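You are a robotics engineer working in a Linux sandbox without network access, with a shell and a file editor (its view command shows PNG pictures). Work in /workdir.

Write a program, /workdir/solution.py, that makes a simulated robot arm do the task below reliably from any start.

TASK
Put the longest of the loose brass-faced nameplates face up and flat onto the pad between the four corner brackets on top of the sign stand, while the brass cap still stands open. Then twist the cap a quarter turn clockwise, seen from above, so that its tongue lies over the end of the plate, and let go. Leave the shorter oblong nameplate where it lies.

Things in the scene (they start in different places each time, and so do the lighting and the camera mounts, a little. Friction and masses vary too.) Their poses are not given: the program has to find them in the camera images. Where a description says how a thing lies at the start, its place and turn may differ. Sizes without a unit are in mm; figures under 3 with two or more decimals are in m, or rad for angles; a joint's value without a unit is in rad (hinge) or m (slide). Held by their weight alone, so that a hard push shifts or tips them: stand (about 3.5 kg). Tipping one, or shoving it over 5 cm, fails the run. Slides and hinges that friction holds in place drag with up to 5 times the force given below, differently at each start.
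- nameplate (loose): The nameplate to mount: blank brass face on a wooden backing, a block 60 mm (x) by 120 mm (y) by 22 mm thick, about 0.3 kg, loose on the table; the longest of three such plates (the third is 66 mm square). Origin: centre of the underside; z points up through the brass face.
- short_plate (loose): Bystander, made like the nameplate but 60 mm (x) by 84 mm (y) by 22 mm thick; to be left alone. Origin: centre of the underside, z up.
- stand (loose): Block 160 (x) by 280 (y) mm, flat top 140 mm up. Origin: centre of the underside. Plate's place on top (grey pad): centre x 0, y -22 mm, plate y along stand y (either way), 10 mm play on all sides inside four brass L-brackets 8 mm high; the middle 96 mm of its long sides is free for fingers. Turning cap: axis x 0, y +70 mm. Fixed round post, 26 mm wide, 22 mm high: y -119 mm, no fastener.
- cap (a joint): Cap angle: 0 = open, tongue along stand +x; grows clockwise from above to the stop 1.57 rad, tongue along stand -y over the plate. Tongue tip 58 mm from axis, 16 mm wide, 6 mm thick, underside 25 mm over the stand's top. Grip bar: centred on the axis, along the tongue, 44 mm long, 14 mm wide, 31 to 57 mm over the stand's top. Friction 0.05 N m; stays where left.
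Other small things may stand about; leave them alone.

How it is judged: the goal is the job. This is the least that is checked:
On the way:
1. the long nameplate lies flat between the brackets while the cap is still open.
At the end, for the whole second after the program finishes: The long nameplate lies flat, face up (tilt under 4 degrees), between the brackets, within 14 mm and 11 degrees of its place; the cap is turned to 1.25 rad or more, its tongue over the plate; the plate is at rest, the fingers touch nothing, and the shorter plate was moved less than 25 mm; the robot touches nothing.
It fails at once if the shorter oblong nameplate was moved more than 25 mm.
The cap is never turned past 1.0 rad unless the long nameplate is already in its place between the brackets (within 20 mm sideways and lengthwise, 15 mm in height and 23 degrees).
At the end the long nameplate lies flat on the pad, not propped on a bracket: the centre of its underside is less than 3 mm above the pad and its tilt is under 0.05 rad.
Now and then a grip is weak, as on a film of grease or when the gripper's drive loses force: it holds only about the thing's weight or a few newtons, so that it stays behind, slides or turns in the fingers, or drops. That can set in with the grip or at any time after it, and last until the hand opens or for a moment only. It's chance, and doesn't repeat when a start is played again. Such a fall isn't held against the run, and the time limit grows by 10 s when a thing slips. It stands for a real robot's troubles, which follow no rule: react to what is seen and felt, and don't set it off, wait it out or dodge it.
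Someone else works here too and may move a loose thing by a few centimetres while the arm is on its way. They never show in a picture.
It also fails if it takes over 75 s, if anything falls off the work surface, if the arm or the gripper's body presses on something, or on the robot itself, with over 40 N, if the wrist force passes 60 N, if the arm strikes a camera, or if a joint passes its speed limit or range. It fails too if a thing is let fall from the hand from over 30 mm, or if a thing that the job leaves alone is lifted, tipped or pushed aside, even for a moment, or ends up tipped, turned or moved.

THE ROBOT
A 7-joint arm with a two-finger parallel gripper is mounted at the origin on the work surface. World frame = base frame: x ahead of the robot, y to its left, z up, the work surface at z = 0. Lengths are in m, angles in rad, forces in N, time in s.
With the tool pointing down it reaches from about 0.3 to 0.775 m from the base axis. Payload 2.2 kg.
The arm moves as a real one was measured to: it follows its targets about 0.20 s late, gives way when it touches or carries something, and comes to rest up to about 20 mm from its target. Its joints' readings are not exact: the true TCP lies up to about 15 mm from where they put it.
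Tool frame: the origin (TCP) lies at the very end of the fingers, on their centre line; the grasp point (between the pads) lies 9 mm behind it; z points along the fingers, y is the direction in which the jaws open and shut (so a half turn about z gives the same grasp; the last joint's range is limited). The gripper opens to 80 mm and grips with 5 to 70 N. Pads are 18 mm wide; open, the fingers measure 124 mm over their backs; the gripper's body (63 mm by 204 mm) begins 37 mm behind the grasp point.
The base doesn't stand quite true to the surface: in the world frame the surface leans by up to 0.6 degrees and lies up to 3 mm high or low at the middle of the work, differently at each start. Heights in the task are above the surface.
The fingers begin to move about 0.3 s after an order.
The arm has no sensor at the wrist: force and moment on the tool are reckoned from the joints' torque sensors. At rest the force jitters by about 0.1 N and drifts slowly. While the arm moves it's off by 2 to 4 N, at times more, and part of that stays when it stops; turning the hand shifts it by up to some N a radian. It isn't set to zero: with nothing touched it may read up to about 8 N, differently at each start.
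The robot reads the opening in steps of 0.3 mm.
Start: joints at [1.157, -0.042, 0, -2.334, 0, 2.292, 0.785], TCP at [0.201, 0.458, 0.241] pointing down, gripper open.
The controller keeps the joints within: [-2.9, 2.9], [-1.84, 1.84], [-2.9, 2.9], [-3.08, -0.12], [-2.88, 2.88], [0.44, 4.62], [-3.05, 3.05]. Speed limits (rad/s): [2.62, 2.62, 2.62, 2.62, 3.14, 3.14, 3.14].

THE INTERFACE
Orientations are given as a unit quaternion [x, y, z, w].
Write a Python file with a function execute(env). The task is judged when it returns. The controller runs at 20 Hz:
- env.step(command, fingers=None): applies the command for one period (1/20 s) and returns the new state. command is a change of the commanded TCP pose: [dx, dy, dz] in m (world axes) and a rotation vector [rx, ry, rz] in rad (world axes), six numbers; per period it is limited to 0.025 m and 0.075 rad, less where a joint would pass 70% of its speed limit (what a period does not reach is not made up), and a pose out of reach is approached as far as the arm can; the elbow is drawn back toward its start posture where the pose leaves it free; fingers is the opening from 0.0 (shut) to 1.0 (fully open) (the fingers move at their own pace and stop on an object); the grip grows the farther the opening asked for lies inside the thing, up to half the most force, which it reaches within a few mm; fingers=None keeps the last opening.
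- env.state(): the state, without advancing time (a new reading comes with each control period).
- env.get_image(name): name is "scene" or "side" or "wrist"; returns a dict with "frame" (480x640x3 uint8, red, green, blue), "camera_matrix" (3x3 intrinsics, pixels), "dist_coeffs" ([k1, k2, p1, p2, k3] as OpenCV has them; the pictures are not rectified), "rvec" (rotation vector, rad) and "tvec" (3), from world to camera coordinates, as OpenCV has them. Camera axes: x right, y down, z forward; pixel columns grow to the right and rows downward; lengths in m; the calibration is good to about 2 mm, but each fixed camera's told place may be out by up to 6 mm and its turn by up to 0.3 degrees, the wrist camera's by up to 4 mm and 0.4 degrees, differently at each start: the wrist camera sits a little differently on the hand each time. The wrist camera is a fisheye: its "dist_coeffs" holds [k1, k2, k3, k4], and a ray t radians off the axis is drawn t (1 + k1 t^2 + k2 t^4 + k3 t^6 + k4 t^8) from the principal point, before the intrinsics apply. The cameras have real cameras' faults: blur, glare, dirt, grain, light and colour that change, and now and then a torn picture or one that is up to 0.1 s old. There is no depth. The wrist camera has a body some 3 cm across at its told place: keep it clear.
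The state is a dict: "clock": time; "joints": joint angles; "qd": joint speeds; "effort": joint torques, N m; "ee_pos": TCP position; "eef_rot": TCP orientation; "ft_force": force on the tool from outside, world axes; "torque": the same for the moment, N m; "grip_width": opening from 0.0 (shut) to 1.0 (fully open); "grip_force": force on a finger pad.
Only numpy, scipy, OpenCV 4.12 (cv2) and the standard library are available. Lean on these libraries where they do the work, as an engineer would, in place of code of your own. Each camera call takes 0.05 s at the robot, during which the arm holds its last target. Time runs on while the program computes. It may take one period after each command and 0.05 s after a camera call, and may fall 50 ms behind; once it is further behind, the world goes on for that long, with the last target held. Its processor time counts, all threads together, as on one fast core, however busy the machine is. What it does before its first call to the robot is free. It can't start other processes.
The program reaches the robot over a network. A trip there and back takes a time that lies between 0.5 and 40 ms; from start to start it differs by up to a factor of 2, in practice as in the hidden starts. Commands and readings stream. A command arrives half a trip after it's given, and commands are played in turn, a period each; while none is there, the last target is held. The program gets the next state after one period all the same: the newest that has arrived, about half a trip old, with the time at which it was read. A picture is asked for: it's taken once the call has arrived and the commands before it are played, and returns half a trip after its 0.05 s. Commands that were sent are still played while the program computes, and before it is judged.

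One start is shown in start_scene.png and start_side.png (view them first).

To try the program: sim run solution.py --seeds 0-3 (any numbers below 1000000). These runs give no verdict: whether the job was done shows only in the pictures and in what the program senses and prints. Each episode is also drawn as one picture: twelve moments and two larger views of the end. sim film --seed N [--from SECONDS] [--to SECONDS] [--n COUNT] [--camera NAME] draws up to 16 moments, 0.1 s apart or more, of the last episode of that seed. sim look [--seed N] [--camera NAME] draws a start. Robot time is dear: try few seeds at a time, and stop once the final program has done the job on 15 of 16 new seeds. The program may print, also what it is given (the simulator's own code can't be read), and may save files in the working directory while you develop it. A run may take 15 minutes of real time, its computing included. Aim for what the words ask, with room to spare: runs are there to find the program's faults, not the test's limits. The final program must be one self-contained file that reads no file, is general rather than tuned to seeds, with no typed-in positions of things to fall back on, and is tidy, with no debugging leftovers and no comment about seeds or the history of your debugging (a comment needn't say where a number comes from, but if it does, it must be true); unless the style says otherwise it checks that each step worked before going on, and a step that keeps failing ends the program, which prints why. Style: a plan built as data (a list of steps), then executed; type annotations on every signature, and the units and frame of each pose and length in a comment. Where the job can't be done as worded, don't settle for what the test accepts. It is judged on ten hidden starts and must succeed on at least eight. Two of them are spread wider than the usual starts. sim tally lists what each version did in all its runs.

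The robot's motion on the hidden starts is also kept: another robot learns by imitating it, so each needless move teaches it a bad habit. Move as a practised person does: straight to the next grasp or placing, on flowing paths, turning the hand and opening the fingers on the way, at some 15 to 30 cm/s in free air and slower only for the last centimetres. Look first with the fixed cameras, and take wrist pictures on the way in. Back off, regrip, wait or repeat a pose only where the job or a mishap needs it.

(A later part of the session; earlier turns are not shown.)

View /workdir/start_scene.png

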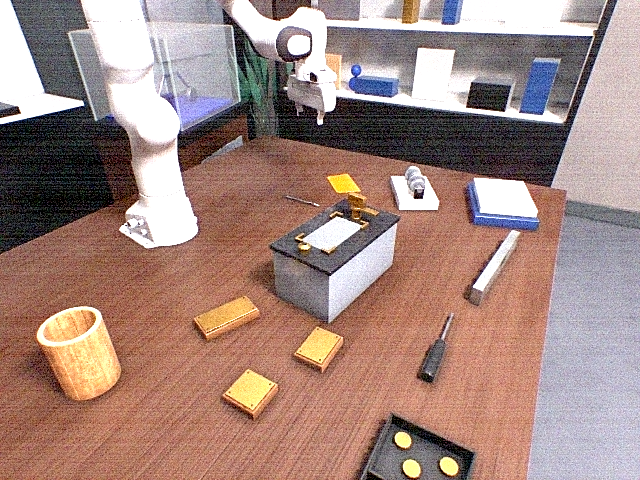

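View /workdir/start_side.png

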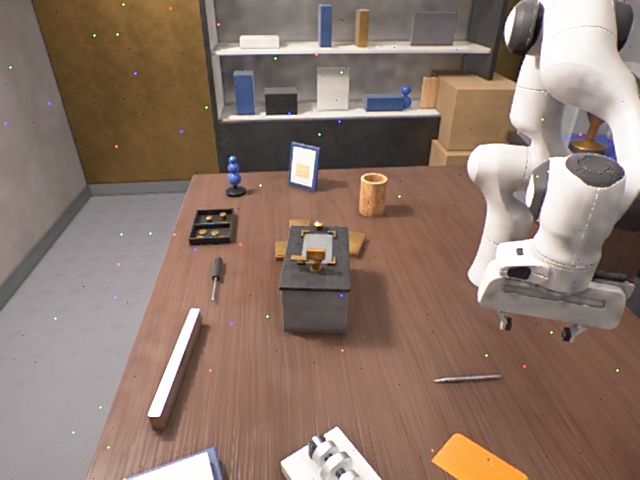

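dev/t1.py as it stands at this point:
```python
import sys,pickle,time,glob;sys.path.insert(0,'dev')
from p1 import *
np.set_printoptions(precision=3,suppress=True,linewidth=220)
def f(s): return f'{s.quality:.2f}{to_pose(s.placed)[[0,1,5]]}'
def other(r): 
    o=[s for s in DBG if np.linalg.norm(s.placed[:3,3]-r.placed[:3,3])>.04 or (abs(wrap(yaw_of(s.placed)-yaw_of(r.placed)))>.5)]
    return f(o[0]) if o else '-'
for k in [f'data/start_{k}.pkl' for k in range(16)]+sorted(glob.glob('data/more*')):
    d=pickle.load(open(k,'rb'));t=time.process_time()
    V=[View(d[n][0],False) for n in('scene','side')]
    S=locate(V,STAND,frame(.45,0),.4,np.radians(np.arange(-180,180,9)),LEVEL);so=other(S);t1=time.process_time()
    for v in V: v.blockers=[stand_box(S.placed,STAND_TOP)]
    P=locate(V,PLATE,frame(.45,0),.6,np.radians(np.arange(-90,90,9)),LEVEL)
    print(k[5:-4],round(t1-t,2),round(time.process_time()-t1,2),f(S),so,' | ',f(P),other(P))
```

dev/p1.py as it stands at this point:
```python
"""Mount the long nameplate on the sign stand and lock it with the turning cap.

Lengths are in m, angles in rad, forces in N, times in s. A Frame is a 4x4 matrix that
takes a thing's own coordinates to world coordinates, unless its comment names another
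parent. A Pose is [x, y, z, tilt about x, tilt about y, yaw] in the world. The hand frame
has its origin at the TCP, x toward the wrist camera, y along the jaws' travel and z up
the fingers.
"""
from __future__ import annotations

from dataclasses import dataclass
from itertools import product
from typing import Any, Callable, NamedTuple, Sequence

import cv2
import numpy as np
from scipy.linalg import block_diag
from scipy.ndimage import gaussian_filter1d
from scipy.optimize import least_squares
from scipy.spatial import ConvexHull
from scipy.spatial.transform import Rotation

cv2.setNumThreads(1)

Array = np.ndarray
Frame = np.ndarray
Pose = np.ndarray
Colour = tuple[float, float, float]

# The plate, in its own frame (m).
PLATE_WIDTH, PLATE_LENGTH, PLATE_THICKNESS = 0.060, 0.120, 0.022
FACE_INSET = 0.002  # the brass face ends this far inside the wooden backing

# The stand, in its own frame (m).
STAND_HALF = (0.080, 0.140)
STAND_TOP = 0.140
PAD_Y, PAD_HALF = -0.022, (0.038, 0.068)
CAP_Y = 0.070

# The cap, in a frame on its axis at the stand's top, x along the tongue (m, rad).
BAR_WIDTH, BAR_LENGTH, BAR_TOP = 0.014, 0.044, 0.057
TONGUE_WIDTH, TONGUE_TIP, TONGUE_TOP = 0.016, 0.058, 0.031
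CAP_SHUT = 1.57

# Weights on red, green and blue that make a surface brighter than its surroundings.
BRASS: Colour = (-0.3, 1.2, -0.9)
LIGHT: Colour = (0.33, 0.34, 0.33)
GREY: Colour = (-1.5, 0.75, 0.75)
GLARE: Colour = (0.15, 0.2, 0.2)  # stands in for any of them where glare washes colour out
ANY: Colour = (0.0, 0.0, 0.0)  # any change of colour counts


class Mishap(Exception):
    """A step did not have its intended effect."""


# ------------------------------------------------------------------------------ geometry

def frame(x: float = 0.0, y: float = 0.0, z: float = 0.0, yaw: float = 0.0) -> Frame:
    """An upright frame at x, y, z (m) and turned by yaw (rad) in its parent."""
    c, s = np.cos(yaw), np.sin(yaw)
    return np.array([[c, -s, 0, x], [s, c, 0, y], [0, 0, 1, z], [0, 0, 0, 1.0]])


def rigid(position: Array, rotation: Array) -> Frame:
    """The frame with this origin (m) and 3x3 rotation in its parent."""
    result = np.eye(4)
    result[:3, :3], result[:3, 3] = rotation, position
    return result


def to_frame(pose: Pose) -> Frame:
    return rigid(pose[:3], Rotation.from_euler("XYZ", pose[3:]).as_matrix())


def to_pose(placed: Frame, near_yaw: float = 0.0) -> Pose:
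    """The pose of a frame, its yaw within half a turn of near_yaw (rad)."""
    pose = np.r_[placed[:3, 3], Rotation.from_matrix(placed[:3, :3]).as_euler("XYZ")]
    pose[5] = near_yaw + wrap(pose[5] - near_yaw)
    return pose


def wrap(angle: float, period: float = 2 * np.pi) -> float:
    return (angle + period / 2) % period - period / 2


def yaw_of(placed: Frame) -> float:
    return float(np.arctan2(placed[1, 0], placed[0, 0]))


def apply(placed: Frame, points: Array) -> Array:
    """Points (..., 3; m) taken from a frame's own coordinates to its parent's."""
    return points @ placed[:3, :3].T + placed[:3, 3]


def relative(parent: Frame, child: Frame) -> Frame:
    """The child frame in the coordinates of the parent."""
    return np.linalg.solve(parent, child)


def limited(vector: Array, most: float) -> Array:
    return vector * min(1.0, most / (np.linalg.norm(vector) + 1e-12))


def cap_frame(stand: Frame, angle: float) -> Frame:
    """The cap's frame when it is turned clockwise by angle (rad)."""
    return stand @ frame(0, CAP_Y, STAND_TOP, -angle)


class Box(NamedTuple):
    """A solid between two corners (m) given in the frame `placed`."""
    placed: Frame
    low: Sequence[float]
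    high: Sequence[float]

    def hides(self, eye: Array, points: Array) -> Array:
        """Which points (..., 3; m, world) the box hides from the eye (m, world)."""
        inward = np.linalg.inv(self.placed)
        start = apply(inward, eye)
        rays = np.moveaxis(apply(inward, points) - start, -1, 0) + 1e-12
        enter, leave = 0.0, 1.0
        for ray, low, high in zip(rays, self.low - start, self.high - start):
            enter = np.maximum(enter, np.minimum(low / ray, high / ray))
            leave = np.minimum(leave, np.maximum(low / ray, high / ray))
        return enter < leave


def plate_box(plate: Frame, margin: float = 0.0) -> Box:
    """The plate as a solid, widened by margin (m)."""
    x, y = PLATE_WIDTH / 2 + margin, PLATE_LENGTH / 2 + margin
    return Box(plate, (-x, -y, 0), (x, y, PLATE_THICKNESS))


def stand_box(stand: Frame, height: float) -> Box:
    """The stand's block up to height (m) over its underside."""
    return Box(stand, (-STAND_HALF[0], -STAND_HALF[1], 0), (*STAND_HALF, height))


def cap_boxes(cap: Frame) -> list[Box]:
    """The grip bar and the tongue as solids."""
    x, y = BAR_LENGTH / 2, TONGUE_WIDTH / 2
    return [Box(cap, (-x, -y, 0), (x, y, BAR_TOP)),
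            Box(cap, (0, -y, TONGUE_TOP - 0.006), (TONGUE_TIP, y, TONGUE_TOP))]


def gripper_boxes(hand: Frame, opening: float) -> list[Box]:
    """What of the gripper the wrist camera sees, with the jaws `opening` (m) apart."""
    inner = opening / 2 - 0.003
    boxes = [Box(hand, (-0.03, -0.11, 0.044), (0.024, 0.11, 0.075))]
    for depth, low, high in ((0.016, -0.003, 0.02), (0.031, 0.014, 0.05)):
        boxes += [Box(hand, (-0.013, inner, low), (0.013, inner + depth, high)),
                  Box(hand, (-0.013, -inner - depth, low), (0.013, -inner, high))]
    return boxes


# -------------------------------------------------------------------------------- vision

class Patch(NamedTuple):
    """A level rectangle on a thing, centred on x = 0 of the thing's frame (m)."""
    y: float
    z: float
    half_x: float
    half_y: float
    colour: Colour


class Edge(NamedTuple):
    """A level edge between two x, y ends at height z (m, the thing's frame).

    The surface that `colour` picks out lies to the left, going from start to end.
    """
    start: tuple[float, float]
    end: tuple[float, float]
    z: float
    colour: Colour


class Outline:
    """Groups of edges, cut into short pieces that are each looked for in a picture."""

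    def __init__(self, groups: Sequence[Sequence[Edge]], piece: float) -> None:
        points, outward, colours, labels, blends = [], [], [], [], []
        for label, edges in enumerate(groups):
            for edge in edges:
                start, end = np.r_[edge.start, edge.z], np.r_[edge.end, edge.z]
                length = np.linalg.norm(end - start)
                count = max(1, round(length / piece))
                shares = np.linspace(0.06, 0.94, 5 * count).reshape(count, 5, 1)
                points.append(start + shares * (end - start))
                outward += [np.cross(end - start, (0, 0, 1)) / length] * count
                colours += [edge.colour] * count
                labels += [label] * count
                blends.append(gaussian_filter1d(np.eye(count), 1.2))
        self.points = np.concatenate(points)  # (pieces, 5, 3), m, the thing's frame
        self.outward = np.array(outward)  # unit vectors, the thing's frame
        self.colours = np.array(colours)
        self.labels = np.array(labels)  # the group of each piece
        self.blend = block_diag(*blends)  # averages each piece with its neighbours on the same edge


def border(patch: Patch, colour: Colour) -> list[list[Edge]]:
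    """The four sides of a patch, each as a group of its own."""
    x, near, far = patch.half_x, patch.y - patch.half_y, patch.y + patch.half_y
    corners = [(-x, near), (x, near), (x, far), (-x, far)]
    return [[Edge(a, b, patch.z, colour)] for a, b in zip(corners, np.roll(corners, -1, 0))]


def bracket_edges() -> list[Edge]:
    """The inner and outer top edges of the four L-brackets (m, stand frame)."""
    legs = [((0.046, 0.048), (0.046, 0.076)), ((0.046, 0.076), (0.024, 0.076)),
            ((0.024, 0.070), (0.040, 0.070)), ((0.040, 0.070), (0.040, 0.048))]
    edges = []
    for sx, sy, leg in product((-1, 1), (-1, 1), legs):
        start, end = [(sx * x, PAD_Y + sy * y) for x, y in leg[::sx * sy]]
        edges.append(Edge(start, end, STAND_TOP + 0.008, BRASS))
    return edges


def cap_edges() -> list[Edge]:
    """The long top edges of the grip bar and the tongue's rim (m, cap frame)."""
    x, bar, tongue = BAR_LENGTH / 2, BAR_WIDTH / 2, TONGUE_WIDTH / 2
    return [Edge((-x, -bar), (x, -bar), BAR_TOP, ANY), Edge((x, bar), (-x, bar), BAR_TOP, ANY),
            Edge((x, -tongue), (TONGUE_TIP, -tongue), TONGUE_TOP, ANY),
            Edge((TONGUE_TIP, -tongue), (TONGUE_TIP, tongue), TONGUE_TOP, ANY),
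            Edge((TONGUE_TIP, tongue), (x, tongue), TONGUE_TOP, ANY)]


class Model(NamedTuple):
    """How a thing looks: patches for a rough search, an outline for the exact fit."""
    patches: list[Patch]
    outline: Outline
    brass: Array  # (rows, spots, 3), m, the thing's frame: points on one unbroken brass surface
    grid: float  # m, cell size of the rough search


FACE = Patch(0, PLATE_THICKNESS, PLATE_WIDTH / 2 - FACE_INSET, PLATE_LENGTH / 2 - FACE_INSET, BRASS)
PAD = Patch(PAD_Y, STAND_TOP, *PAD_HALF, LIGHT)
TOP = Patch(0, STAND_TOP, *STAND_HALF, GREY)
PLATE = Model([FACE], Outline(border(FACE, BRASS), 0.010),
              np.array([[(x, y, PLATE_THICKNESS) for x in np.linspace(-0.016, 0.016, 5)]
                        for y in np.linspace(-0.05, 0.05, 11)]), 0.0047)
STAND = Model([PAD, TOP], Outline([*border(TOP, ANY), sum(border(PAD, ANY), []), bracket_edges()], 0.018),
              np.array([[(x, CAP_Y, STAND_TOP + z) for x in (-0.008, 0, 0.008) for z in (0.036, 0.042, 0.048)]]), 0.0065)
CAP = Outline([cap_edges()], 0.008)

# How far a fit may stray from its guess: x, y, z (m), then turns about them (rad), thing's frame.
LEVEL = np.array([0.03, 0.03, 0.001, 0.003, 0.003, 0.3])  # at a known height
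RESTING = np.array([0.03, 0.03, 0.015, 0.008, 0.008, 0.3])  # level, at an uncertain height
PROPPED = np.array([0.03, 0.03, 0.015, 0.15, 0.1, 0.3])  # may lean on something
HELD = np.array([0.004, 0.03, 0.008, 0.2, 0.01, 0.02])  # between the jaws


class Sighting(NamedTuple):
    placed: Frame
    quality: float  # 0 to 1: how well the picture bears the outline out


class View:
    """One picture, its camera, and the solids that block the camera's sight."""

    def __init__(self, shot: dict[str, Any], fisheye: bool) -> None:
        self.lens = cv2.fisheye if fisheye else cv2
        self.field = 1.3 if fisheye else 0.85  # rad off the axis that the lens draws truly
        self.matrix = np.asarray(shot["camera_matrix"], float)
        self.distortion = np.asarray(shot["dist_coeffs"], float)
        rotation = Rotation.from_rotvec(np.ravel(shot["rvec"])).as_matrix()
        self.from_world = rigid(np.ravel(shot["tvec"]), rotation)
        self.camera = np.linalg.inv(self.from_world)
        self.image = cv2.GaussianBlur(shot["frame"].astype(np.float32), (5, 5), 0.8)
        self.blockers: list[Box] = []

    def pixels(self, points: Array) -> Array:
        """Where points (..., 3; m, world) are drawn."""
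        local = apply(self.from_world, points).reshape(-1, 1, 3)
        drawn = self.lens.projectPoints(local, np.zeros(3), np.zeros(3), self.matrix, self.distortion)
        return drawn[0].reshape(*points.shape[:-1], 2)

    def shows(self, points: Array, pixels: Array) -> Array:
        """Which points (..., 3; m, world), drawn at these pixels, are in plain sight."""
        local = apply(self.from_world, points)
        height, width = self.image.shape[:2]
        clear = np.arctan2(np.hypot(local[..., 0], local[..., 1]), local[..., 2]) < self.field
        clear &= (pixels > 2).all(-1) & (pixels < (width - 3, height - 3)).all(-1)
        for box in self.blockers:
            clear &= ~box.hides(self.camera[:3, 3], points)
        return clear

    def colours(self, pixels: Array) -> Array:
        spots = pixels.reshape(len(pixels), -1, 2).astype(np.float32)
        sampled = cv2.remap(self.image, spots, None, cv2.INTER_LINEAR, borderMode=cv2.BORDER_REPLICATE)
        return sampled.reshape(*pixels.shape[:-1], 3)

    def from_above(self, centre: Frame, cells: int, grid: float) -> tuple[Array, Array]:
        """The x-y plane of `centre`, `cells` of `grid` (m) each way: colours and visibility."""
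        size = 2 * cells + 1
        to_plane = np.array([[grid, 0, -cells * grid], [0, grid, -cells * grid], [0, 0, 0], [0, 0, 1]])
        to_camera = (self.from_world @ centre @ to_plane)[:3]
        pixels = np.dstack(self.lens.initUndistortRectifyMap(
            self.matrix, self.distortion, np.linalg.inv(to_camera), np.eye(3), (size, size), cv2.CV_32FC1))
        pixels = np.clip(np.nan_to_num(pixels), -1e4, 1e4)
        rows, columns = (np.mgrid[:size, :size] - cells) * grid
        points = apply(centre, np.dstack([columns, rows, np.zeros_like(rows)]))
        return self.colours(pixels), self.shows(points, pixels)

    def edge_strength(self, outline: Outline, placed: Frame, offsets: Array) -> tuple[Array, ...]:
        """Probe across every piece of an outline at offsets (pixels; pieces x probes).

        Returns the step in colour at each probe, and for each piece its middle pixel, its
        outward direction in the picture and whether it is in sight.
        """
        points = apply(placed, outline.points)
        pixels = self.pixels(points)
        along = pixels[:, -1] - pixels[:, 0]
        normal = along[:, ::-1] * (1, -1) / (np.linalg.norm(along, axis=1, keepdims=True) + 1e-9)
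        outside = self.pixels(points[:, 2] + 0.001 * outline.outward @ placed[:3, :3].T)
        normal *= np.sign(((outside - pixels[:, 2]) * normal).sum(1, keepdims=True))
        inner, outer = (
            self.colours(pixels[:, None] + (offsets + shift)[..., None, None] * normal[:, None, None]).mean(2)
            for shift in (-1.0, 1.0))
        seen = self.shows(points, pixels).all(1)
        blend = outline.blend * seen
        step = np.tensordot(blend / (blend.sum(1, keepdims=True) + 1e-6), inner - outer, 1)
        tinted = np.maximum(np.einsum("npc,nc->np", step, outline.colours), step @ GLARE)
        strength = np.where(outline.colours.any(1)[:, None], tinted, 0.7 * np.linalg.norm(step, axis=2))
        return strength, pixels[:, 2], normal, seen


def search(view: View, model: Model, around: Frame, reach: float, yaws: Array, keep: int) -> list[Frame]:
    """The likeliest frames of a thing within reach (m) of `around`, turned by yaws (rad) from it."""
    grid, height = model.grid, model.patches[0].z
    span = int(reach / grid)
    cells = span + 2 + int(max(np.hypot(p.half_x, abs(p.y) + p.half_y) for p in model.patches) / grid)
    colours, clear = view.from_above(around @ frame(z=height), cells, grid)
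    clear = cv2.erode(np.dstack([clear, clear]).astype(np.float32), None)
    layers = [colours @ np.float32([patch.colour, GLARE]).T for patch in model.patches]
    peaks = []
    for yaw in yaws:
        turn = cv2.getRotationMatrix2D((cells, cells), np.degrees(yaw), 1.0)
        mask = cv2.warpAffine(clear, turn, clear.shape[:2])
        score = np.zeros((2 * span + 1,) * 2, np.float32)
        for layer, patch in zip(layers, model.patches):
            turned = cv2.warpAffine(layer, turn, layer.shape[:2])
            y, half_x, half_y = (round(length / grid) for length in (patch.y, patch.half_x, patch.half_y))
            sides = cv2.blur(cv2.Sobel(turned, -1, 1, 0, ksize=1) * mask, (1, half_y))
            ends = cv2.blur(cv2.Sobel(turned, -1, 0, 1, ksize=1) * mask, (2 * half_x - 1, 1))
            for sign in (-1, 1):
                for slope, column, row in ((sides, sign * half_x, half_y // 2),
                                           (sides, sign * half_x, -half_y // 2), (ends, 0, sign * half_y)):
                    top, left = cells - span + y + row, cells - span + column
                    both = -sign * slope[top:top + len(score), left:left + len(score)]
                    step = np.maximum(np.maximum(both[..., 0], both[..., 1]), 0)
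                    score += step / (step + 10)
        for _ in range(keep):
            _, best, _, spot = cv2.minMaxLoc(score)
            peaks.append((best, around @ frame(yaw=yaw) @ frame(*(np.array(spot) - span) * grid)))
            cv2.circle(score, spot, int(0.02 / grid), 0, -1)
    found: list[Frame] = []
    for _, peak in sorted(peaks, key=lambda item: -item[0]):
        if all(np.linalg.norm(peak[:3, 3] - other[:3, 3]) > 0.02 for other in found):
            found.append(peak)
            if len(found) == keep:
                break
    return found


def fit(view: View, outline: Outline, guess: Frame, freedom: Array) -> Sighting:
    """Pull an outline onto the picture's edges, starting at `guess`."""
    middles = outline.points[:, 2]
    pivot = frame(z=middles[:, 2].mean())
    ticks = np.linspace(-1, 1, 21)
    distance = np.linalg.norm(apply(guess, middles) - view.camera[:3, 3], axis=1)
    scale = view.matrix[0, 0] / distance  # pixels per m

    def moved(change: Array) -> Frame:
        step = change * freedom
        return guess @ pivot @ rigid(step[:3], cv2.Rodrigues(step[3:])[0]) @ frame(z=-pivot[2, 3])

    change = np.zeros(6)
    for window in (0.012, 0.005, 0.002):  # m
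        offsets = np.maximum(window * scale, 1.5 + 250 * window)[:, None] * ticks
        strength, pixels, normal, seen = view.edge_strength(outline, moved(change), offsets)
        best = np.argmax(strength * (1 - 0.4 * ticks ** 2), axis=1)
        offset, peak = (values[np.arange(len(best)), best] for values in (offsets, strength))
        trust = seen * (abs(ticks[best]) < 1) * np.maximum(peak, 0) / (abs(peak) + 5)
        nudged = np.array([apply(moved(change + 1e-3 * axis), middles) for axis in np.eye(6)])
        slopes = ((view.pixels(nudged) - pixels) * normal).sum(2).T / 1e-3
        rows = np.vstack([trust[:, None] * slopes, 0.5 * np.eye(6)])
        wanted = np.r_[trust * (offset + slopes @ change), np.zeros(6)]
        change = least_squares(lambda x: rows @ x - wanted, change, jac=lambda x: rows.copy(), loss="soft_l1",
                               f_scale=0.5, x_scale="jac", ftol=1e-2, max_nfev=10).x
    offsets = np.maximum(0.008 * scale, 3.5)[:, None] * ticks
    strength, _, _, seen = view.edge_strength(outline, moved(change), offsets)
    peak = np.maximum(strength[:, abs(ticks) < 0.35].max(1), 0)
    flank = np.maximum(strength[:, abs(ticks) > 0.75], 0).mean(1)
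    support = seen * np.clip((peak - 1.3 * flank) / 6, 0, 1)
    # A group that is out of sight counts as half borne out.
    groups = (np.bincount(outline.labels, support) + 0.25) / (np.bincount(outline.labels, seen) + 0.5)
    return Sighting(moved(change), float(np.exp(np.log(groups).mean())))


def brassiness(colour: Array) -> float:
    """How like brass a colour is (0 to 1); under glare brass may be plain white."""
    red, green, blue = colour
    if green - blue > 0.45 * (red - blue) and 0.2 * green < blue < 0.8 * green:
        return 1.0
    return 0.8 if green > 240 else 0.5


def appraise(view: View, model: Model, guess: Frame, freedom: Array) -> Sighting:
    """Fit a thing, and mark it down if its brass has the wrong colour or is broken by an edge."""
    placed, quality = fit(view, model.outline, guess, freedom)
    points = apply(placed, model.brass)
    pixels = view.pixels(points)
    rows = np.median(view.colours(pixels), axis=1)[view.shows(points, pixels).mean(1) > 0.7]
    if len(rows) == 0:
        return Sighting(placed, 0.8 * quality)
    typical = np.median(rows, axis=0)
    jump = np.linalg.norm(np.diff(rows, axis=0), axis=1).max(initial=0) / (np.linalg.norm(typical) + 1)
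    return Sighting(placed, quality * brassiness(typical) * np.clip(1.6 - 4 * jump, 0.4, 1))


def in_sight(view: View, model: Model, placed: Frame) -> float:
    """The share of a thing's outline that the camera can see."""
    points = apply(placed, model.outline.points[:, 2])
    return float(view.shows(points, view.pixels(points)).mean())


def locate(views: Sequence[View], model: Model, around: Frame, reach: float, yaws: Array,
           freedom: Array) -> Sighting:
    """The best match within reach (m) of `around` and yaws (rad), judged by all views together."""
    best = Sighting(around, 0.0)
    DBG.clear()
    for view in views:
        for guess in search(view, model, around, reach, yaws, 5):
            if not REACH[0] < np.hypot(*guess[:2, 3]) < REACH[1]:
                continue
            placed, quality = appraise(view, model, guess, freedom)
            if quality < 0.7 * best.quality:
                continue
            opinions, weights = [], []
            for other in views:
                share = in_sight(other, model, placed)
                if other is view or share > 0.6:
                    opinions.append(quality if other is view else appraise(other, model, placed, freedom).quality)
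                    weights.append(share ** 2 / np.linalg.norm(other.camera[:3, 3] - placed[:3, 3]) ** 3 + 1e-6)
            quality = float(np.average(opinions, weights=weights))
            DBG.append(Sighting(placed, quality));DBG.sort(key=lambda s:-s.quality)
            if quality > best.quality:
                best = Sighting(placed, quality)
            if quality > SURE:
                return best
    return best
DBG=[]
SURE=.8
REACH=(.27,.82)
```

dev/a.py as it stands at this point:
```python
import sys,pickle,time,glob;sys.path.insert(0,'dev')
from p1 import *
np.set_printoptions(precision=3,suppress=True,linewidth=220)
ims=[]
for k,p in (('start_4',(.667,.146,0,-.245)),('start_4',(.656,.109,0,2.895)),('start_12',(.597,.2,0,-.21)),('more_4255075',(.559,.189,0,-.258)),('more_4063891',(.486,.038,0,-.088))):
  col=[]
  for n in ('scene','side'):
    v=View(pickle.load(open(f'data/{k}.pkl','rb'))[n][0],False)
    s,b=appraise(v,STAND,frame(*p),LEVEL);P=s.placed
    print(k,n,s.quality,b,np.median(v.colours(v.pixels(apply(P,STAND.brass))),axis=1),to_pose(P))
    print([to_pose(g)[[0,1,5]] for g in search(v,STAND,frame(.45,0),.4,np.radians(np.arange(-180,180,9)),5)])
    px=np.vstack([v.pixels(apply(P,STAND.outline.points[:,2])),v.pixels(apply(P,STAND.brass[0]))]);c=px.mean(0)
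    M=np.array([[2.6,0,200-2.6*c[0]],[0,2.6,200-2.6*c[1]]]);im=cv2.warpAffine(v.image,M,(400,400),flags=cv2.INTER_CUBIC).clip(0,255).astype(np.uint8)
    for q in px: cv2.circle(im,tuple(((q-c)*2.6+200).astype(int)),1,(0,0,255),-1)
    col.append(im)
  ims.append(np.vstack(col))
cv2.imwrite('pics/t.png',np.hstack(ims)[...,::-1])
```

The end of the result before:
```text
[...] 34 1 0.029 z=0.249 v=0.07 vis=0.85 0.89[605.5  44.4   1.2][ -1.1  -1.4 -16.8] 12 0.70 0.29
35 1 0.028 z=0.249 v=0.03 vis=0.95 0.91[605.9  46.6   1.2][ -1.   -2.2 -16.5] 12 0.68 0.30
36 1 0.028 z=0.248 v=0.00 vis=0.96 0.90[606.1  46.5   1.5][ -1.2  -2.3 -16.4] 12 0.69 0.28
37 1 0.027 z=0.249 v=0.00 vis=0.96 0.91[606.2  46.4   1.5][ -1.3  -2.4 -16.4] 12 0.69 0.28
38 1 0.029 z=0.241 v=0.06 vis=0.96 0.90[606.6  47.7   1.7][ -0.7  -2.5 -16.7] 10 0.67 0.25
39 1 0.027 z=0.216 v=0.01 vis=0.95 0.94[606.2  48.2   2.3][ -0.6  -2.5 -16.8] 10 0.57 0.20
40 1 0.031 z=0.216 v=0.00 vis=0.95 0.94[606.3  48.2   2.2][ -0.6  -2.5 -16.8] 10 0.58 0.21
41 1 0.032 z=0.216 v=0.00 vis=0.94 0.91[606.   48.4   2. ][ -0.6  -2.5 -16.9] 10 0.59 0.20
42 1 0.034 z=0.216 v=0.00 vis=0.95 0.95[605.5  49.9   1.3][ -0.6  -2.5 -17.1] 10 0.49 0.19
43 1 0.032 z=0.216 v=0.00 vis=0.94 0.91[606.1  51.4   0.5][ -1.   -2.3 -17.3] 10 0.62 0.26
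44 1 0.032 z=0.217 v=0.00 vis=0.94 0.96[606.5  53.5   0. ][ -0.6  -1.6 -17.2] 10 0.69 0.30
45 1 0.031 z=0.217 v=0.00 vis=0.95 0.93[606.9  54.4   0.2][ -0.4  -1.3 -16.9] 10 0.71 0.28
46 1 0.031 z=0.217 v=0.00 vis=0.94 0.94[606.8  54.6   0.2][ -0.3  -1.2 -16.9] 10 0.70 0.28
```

```bash
cd /workdir; cat > dev/a.py <<'E'
import sys,pickle,time,glob;sys.path.insert(0,'dev')
from p1 import *
np.set_printoptions(precision=3,suppress=True,linewidth=220)
out=[]
for k,i,p in ((0,15,(.659,-.136,.014,.27)),(0,12,(.659,-.137,.015,.27)),(11,11,(.553,-.446,-.002,-.1)),(11,10,(.553,-.446,-.002,-.1)),(11,15,(.553,-.445,-.002,-.1)),(3,15,(.458,-.389,0,-.087))):
    log,ims=pickle.load(open(f'data/fly_{k}.pkl','rb'))
    s=ims[17][2];hand=rigid(s['ee_pos'],Rotation.from_quat(s['eef_rot']).as_matrix()@np.diag([1,-1,-1]))
    mount=relative(hand,View(ims[17][0],True).camera)
    v=View(ims[i][0],True);hand=v.camera@np.linalg.inv(mount);v.blockers=gripper_boxes(hand,.08)
    s=fit(v,PLATE.outline,frame(*p),RESTING);P=s.placed;print(s.quality,to_pose(P))
    px=v.pixels(apply(P,PLATE.outline.points[:,2]));c=px.mean(0)
    im=ims[i][0]['frame'].copy()
    g=np.stack(np.meshgrid(np.linspace(-.2,.2,90),np.linspace(-.2,.2,90),[.02]),-1).reshape(-1,3);g=apply(P,g);q=v.pixels(g)
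    for a in q[~v.shows(g,q)].astype(int): cv2.circle(im,tuple(a),0,(0,160,0),-1)
    M=np.array([[3,0,320-3*c[0]],[0,3,320-3*c[1]]]);im=cv2.warpAffine(im,M,(640,640),flags=cv2.INTER_CUBIC)
    for q in px: cv2.circle(im,tuple(((q-c)*3+320).astype(int)),2,(0,0,255),-1)
    out.append(im)
cv2.imwrite('pics/t.png',np.vstack([np.hstack(out[:3]),np.hstack(out[3:])])[...,::-1])
E
python3 dev/a.py
```

View /workdir/pics/t.png

```text
0.8203547133493123 [ 0.661 -0.135  0.006 -0.002 -0.001  0.27 ]
0.970725343394151 [ 0.659 -0.137  0.015 -0.024 -0.006  0.268]
0.8243225948473727 [ 0.551 -0.444  0.005 -0.009  0.002 -0.124]
0.970725343394151 [ 0.553 -0.446 -0.003  0.003 -0.001 -0.111]
0.8031311280819404 [ 0.552 -0.443  0.001 -0.    -0.    -0.099]
0.8227188528714237 [ 0.457 -0.389 -0.002 -0.004 -0.    -0.083]
```

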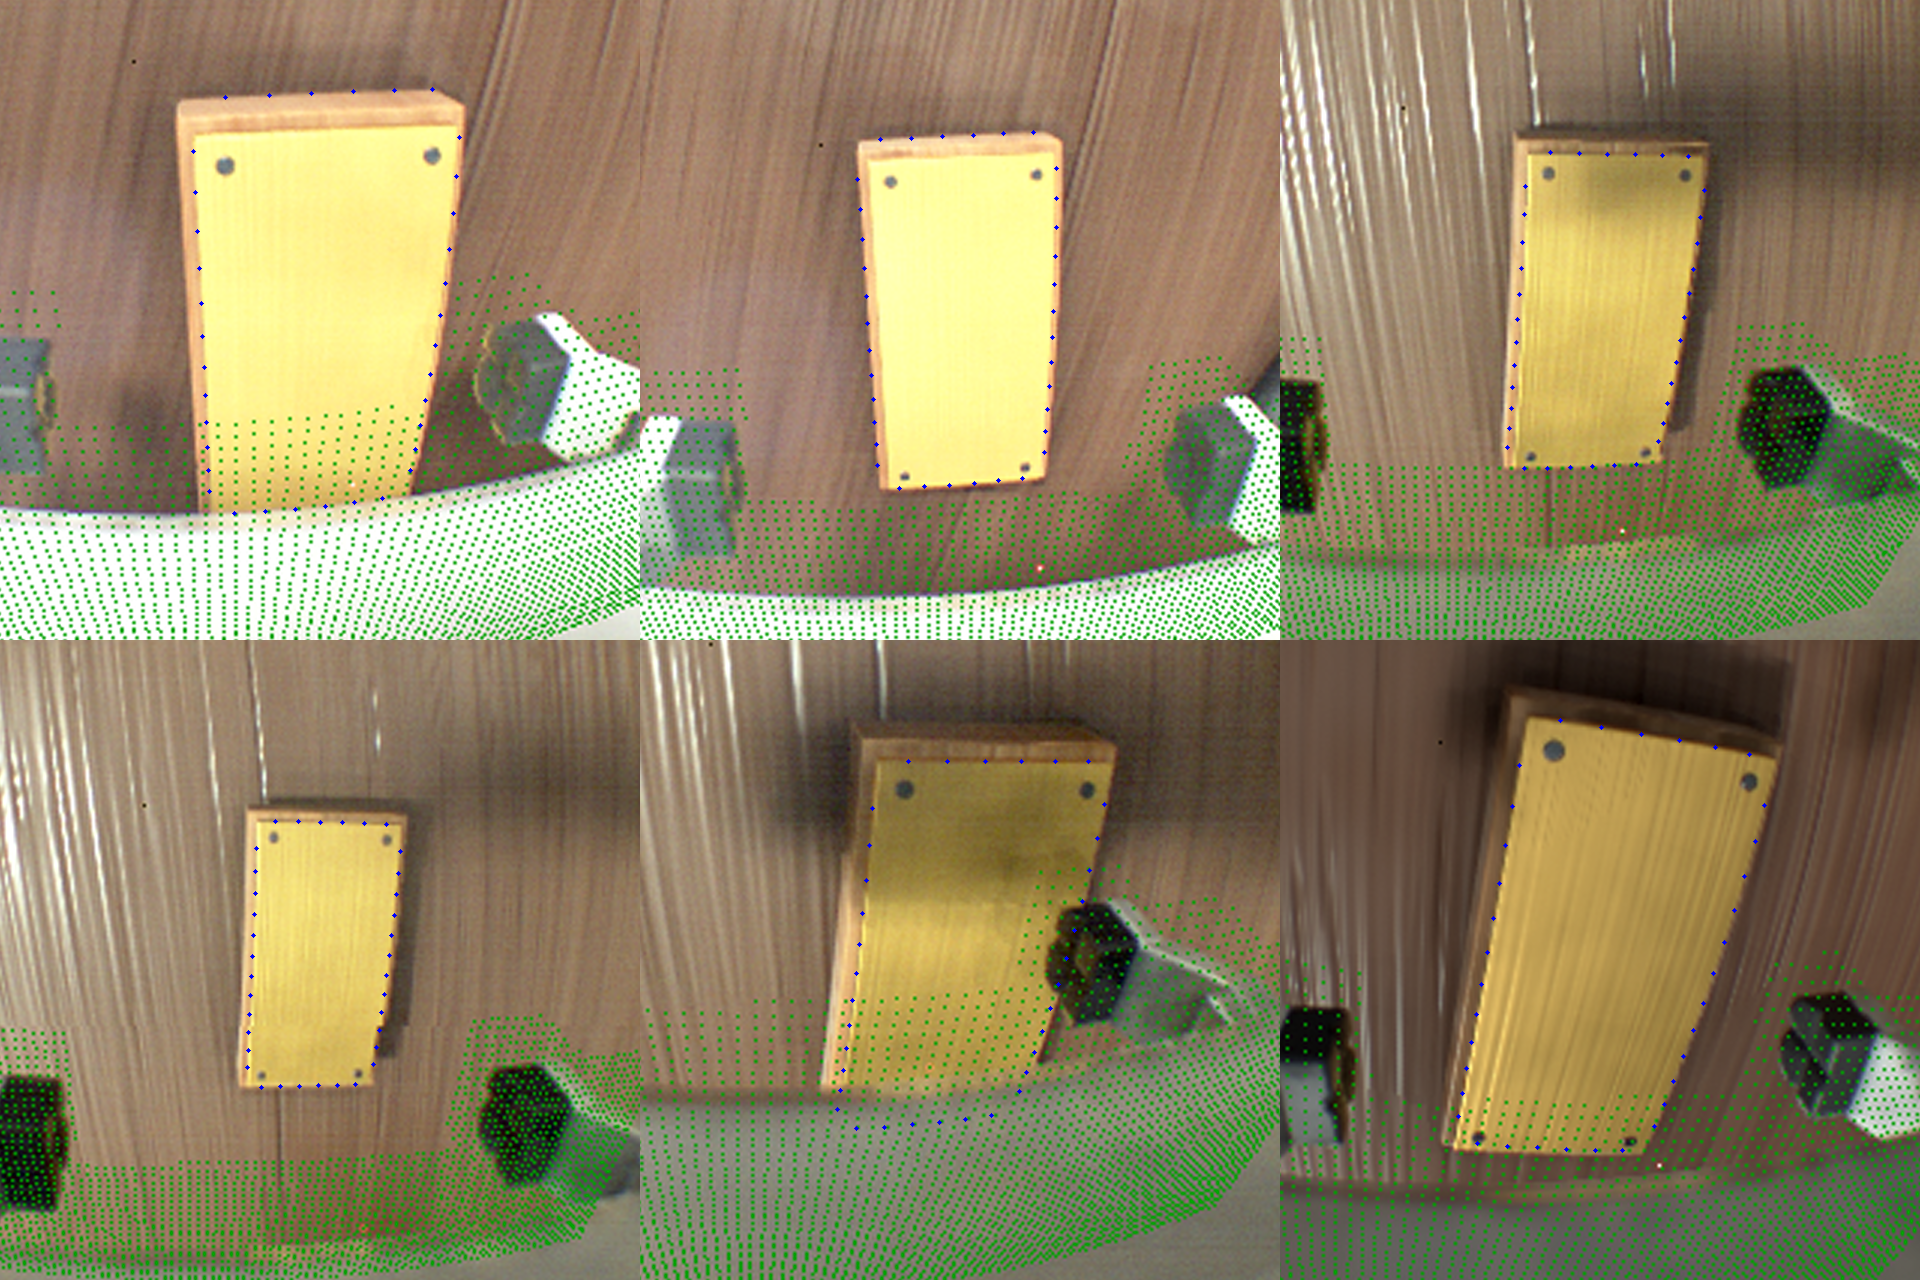

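```bash
cd /workdir; python3 - <<'E'
s=open('dev/p1.py').read()
s=s.replace("(0.024, 0.11, 0.075)","(0.017, 0.11, 0.075)")
s=s.replace('''        tinted = np.maximum(np.einsum("npc,nc->np", step, outline.colours), step @ GLARE)
''','''        washed_out = np.clip((inner.min(2) - 170) / 40, 0, 1)
        tinted = np.maximum(np.einsum("npc,nc->np", step, outline.colours), washed_out * (step @ GLARE))
''')
s=s.replace("green - blue > 0.45 * (red - blue) and 0.2 * green < blue < 0.8 * green","green - blue > 0.42 * (red - blue) and blue < 0.8 * green")
open('dev/p1.py','w').write(s)
E
OMP_NUM_THREADS=1 python3 dev/t1.py;OMP_NUM_THREADS=1 python3 dev/t2.py | awk '$2==0'; cat > dev/b.py <<'E'
import sys,pickle,cv2,numpy as np
ims=[]
for k in sys.argv[1:]:
    d=pickle.load(open(f'data/{k}.pkl','rb'));ims.append(np.vstack([d[n][0]['frame'] for n in('scene','side')]))
cv2.imwrite('pics/t.png',np.hstack(ims)[...,::-1])
E
python3 dev/b.py more_4270999 more_4397699 more_4240364
```

View /workdir/pics/t.png

```text
start_0 0.24 0.11 0.91[ 0.516  0.253 -0.276] -  |  0.81[ 0.652 -0.136  0.28 ] -
start_1 0.11 0.26 0.90[0.65  0.179 0.26 ] -  |  0.78[ 0.446 -0.226 -0.342] 0.66[0.457 0.601 0.411]
start_2 0.16 0.31 0.90[ 0.618  0.128 -0.23 ] -  |  0.78[ 0.696 -0.106 -0.246] -
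start_3 0.15 0.15 0.85[0.53  0.112 0.053] -  |  0.97[ 0.467 -0.4   -0.075] -
start_4 0.18 0.14 0.84[ 0.667  0.144 -0.258] 0.30[0.657 0.108 2.898]  |  0.92[ 0.434 -0.056 -0.037] -
start_5 0.14 0.35 0.91[ 0.483  0.123 -0.116] -  |  0.78[ 0.479 -0.167 -0.357] 0.20[ 0.279  0.511 -0.05 ]
start_6 0.38 0.14 0.77[ 0.547  0.044 -0.088] -  |  0.93[ 0.539 -0.189  0.015] -
start_7 0.15 0.15 0.90[ 0.538  0.267 -0.168] -  |  0.97[ 0.396 -0.468 -0.047] -
start_8 0.22 0.14 0.87[0.508 0.133 0.151] 0.46[ 0.507  0.133 -2.994]  |  0.97[ 0.549 -0.294 -0.474] -
start_9 0.15 0.34 0.82[0.651 0.206 0.17 ] -  |  0.70[ 0.561 -0.043  0.743] 0.67[0.456 0.606 0.47 ]
start_10 0.16 0.36 0.87[ 0.658  0.156 -0.229] -  |  0.79[ 0.556 -0.135  0.131] -
start_11 0.17 0.11 0.91[ 0.594  0.048 -0.284] 0.29[0.581 0.008 2.86 ]  |  0.94[ 0.543 -0.433 -0.101] -
start_12 0.18 0.14 0.86[ 0.596  0.198 -0.23 ] 0.55[0.59  0.168 2.934]  |  0.94[ 0.526 -0.2   -0.373] -
start_13 0.15 0.14 0.91[ 0.446  0.194 -0.14 ] -  |  0.97[ 0.435 -0.099  0.123] -
start_14 0.15 0.14 0.83[0.472 0.233 0.224] -  |  0.97[ 0.586 -0.131 -0.095] -
start_15 0.38 0.13 0.83[ 0.618  0.102 -0.272] -  |  0.90[ 0.579 -0.15  -0.159] -
more_3969443 0.18 0.16 0.87[ 0.434  0.233 -0.229] -  |  0.97[ 0.512 -0.271  0.221] -
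more_4043328 0.4 0.32 0.83[0.54  0.17  0.082] 0.22[ 0.549  0.123 -3.064]  |  0.71[ 0.376 -0.279 -0.208] -
more_4055997 0.16 0.16 0.92[ 0.574  0.035 -0.016] -  |  0.94[ 0.543 -0.326  0.176] -
more_4063891 0.46 0.1 0.59[ 0.486  0.039 -0.089] -  |  0.97[ 0.612 -0.192  0.256] -
more_4091289 0.1 0.11 0.90[ 0.664  0.016 -0.103] -  |  0.90[ 0.48  -0.258 -0.043] 0.10[0.292 0.494 0.786]
more_4161260 0.1 0.11 0.88[ 0.464  0.111 -0.064] -  |  0.88[ 0.407 -0.355  0.124] -
more_4178595 0.26 0.09 0.77[ 0.541  0.078 -0.147] 0.21[0.536 0.038 2.995]  |  0.97[ 0.603 -0.241  0.194] -
more_4179175 0.1 0.25 0.90[ 0.632  0.105 -0.07 ] -  |  0.78[ 0.527 -0.363  0.304] -
more_4218511 0.12 0.11 0.83[ 0.508  0.248 -0.256] 0.26[0.501 0.222 2.886]  |  0.97[ 0.547 -0.324  0.1  ] -
more_4236271 0.35 0.13 0.64[0.459 0.128 0.137] -  |  0.86[ 0.566 -0.304 -0.28 ] -
more_4236645 0.11 0.11 0.87[0.524 0.11  0.115] -  |  0.97[ 0.47  -0.326 -0.364] -
more_4240364 0.13 0.25 0.94[0.596 0.141 0.093] -  |  0.77[ 0.573 -0.095  0.332] -
more_4255075 0.17 0.16 0.85[ 0.56   0.183 -0.278] 0.23[0.551 0.155 2.88 ]  |  0.91[ 0.42  -0.093  0.182] -
more_4270999 0.38 0.18 0.82[ 0.456  0.131 -0.269] 0.36[0.443 0.076 2.887]  |  0.83[ 0.651 -0.164  0.272] 0.17[ 0.272  0.532 -0.338]
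more_4275389 0.29 0.1 0.67[ 0.603  0.143 -0.119] 0.31[0.605 0.116 3.028]  |  0.97[ 0.61  -0.106  0.12 ] -
more_4318689 0.12 0.09 0.87[0.501 0.121 0.032] 0.36[ 0.502  0.095 -3.111]  |  0.94[ 0.389 -0.203 -0.584] -
more_4332001 0.11 0.12 0.89[ 0.423  0.047 -0.102] -  |  0.82[ 0.605 -0.103  0.49 ] -
more_4397699 0.27 0.11 0.60[0.425 0.185 0.278] -  |  0.95[ 0.542 -0.08   0.353] -
more_4425222 0.1 0.12 0.92[0.57  0.198 0.014] -  |  0.93[ 0.493 -0.199 -0.521] -
more_4429034 0.34 0.41 0.69[ 0.463  0.091 -0.149] -  |  0.78[ 0.46  -0.26   0.063] 0.19[0.506 0.512 0.495]
more_4499408 0.47 0.37 0.63[ 0.545  0.223 -0.268] 0.38[0.526 0.149 2.905]  |  0.19[ 0.611 -0.177  0.24 ] 0.14[ 0.55   0.496 -1.067]
more_4506104 0.2 0.16 0.80[ 0.441  0.183 -0.09 ] 0.23[0.441 0.163 3.026]  |  0.97[ 0.427 -0.139  0.325] -
more_4611507 0.19 0.15 0.89[ 0.55   0.132 -0.005] 0.26[ 0.54   0.135 -3.124]  |  0.97[ 0.627 -0.269  0.292] -
more_4623175 0.35 0.15 0.85[0.374 0.245 0.092] 0.27[ 0.389  0.2   -3.02 ]  |  0.97[ 0.641 -0.218  0.317] -
6 0 0.025 z=0.285 v=0.27 vis=0.72 0.93[ 663.5 -143.2   11.3][ 0.1 -0.  14.9] 
7 0 0.013 z=0.264 v=0.22 vis=1.00 0.97[ 663.1 -142.7   13.9][ 0.1 -0.1 15.4] 
8 0 0.016 z=0.247 v=0.10 vis=1.00 0.97[ 663.3 -144.    12.6][ 0.2 -0.1 15.4] 
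9 0 0.013 z=0.231 v=0.10 vis=1.00 0.97[ 662.4 -142.9   13.2][-0.2 -0.2 15.2] 
10 0 0.013 z=0.161 v=0.17 vis=1.00 0.97[ 662.9 -143.    10.4][-0.2 -0.2 16. ] 
11 0 0.014 z=0.115 v=0.01 vis=1.00 0.97[ 663.5 -143.4    7.2][-1.3 -0.5 15.6] 
12 0 0.012 z=0.114 v=0.00 vis=1.00 0.97[ 663.5 -143.8    6.6][-1.6 -0.6 15.4] 
13 0 0.014 z=0.108 v=0.07 vis=1.00 0.97[ 663.4 -143.5    6.9][-1.7 -0.6 15.3] 
14 0 0.020 z=0.066 v=0.08 vis=0.78 0.82[ 663.4 -142.8    6.6][-1.6 -0.6 15.5] 
15 0 0.021 z=0.055 v=0.00 vis=0.69 0.82[ 663.4 -142.6    6.5][-1.6 -0.7 15.4] 
16 0 0.021 z=0.055 v=0.00 vis=0.69 0.82[ 663.4 -142.6    6.3][-1.6 -0.8 15.4] 
17 0 0.020 z=0.054 v=0.00 vis=0.69 0.82[ 663.5 -142.6    6.2][-1.6 -0.9 15.2] 
18 0 0.020 z=0.065 v=0.12 vis=0.78 0.82[ 663.4 -142.6    6.2][-1.5 -0.9 15.2] 
19 0 0.017 z=0.154 v=0.26 vis=1.00 0.97[ 663.6 -143.8    7. ][-1.2 -0.9 15.3] 
20 0 0.014 z=0.244 v=0.12 vis=1.00 0.97[ 662.9 -143.3   12.6][-1.4 -0.9 15.2] 
6 0 0.021 z=0.286 v=0.36 vis=1.00 0.97[ 471.7 -419.7   -1.4][-0.6 -0.1 -5.4] 
7 0 0.018 z=0.265 v=0.29 vis=1.00 0.97[ 459.8 -395.8   -0.2][-0.8 -0.2 -5. ] 
8 0 0.022 z=0.247 v=0.13 vis=1.00 0.97[ 459.  -394.1   -2.2][-0.6 -0.4 -4.7] 
9 0 0.020 z=0.231 v=0.10 vis=1.00 0.97[ 458.4 -392.9   -4.3][-0.4 -0.6 -4.7] 
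10 0 0.022 z=0.162 v=0.18 vis=1.00 0.97[ 458.2 -391.2   -3.2][ 0.3 -1.  -4.9] 
11 0 0.020 z=0.117 v=0.01 vis=1.00 0.97[ 458.1 -390.3   -2.4][ 0.4 -1.3 -5. ] 
12 0 0.021 z=0.113 v=0.00 vis=1.00 0.97[ 458.1 -390.1   -2.7][ 0.6 -1.6 -5. ] 
13 0 0.018 z=0.108 v=0.06 vis=1.00 0.97[ 457.9 -390.    -2.5][ 0.7 -1.8 -5.1] 
14 0 0.021 z=0.066 v=0.08 vis=1.00 0.97[ 458.  -389.4   -0.9][ 0.5 -1.9 -5. ] 
15 0 0.021 z=0.055 v=0.00 vis=0.83 0.82[ 457.9 -389.3   -0.8][ 0.  -1.9 -5. ] 
16 0 0.022 z=0.054 v=0.00 vis=0.83 0.82[ 457.9 -389.4   -0.8][-0.3 -1.8 -4.9] 
17 0 0.019 z=0.054 v=0.00 vis=0.83 0.82[ 457.9 -389.5   -0.8][-0.5 -1.8 -4.9] 
18 0 0.020 z=0.064 v=0.11 vis=1.00 0.97[ 458.1 -389.5   -0.9][-0.4 -2.1 -4.9] 
19 0 0.019 z=0.154 v=0.26 vis=1.00 0.97[ 458.5 -391.2   -3.2][-0.1 -2.3 -5. ] 
20 0 0.019 z=0.244 v=0.13 vis=1.00 0.97[ 459.1 -393.1   -4.6][-0.1 -2.3 -5. ] 
6 0 0.019 z=0.282 v=0.33 vis=1.00 0.97[ 553.8 -438.    15.4][ 0.2 -0.1 -6.5] 
7 0 0.019 z=0.260 v=0.29 vis=1.00 0.97[ 553.1 -446.4    6.9][ 0.1 -0.1 -6.3] 
8 0 0.018 z=0.242 v=0.11 vis=1.00 0.97[ 553.1 -448.2    2.9][-0.  -0.  -5.8] 
9 0 0.018 z=0.226 v=0.09 vis=1.00 0.97[ 552.9 -448.3    1.1][-0.3  0.  -5.8] 
10 0 0.019 z=0.157 v=0.18 vis=1.00 0.97[ 553.2 -446.6   -2.6][ 0.  -0.  -6.5] 
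11 0 0.018 z=0.111 v=0.01 vis=1.00 0.90[ 552.3 -445.4    2.1][-1.4  0.2 -6.1] 
12 0 0.017 z=0.109 v=0.00 vis=1.00 0.91[ 552.3 -445.5    1.8][-1.7  0.4 -6. ] 
13 0 0.017 z=0.103 v=0.07 vis=1.00 0.82[ 552.2 -445.2    1.9][-1.9  0.4 -6.1] 
14 0 0.068 z=0.062 v=0.07 vis=0.53 0.68[ 551.7 -443.9    3.4][-1.9  0.4 -6.1] 
15 0 0.065 z=0.050 v=0.00 vis=0.22 0.59[ 547.5 -476.2    5.3][-1.9  0.3 -7. ] 
16 0 0.065 z=0.050 v=0.00 vis=0.22 0.60[ 547.3 -475.4    6.1][-1.9  0.3 -7.1] 
17 0 0.063 z=0.050 v=0.00 vis=0.22 0.60[ 547.7 -476.3    7.2][-1.9  0.3 -6.2] 
18 0 0.065 z=0.055 v=0.12 vis=0.25 0.55[ 538.  -480.     8.3][ -1.9   0.4 -16.9] 
19 0 0.019 z=0.150 v=0.24 vis=1.00 0.97[ 552.8 -447.2   -0.5][-2.   0.4 -6.3] 
20 0 0.018 z=0.240 v=0.12 vis=1.00 0.97[ 553.4 -449.1   -1.3][-2.   0.3 -6.4]
```

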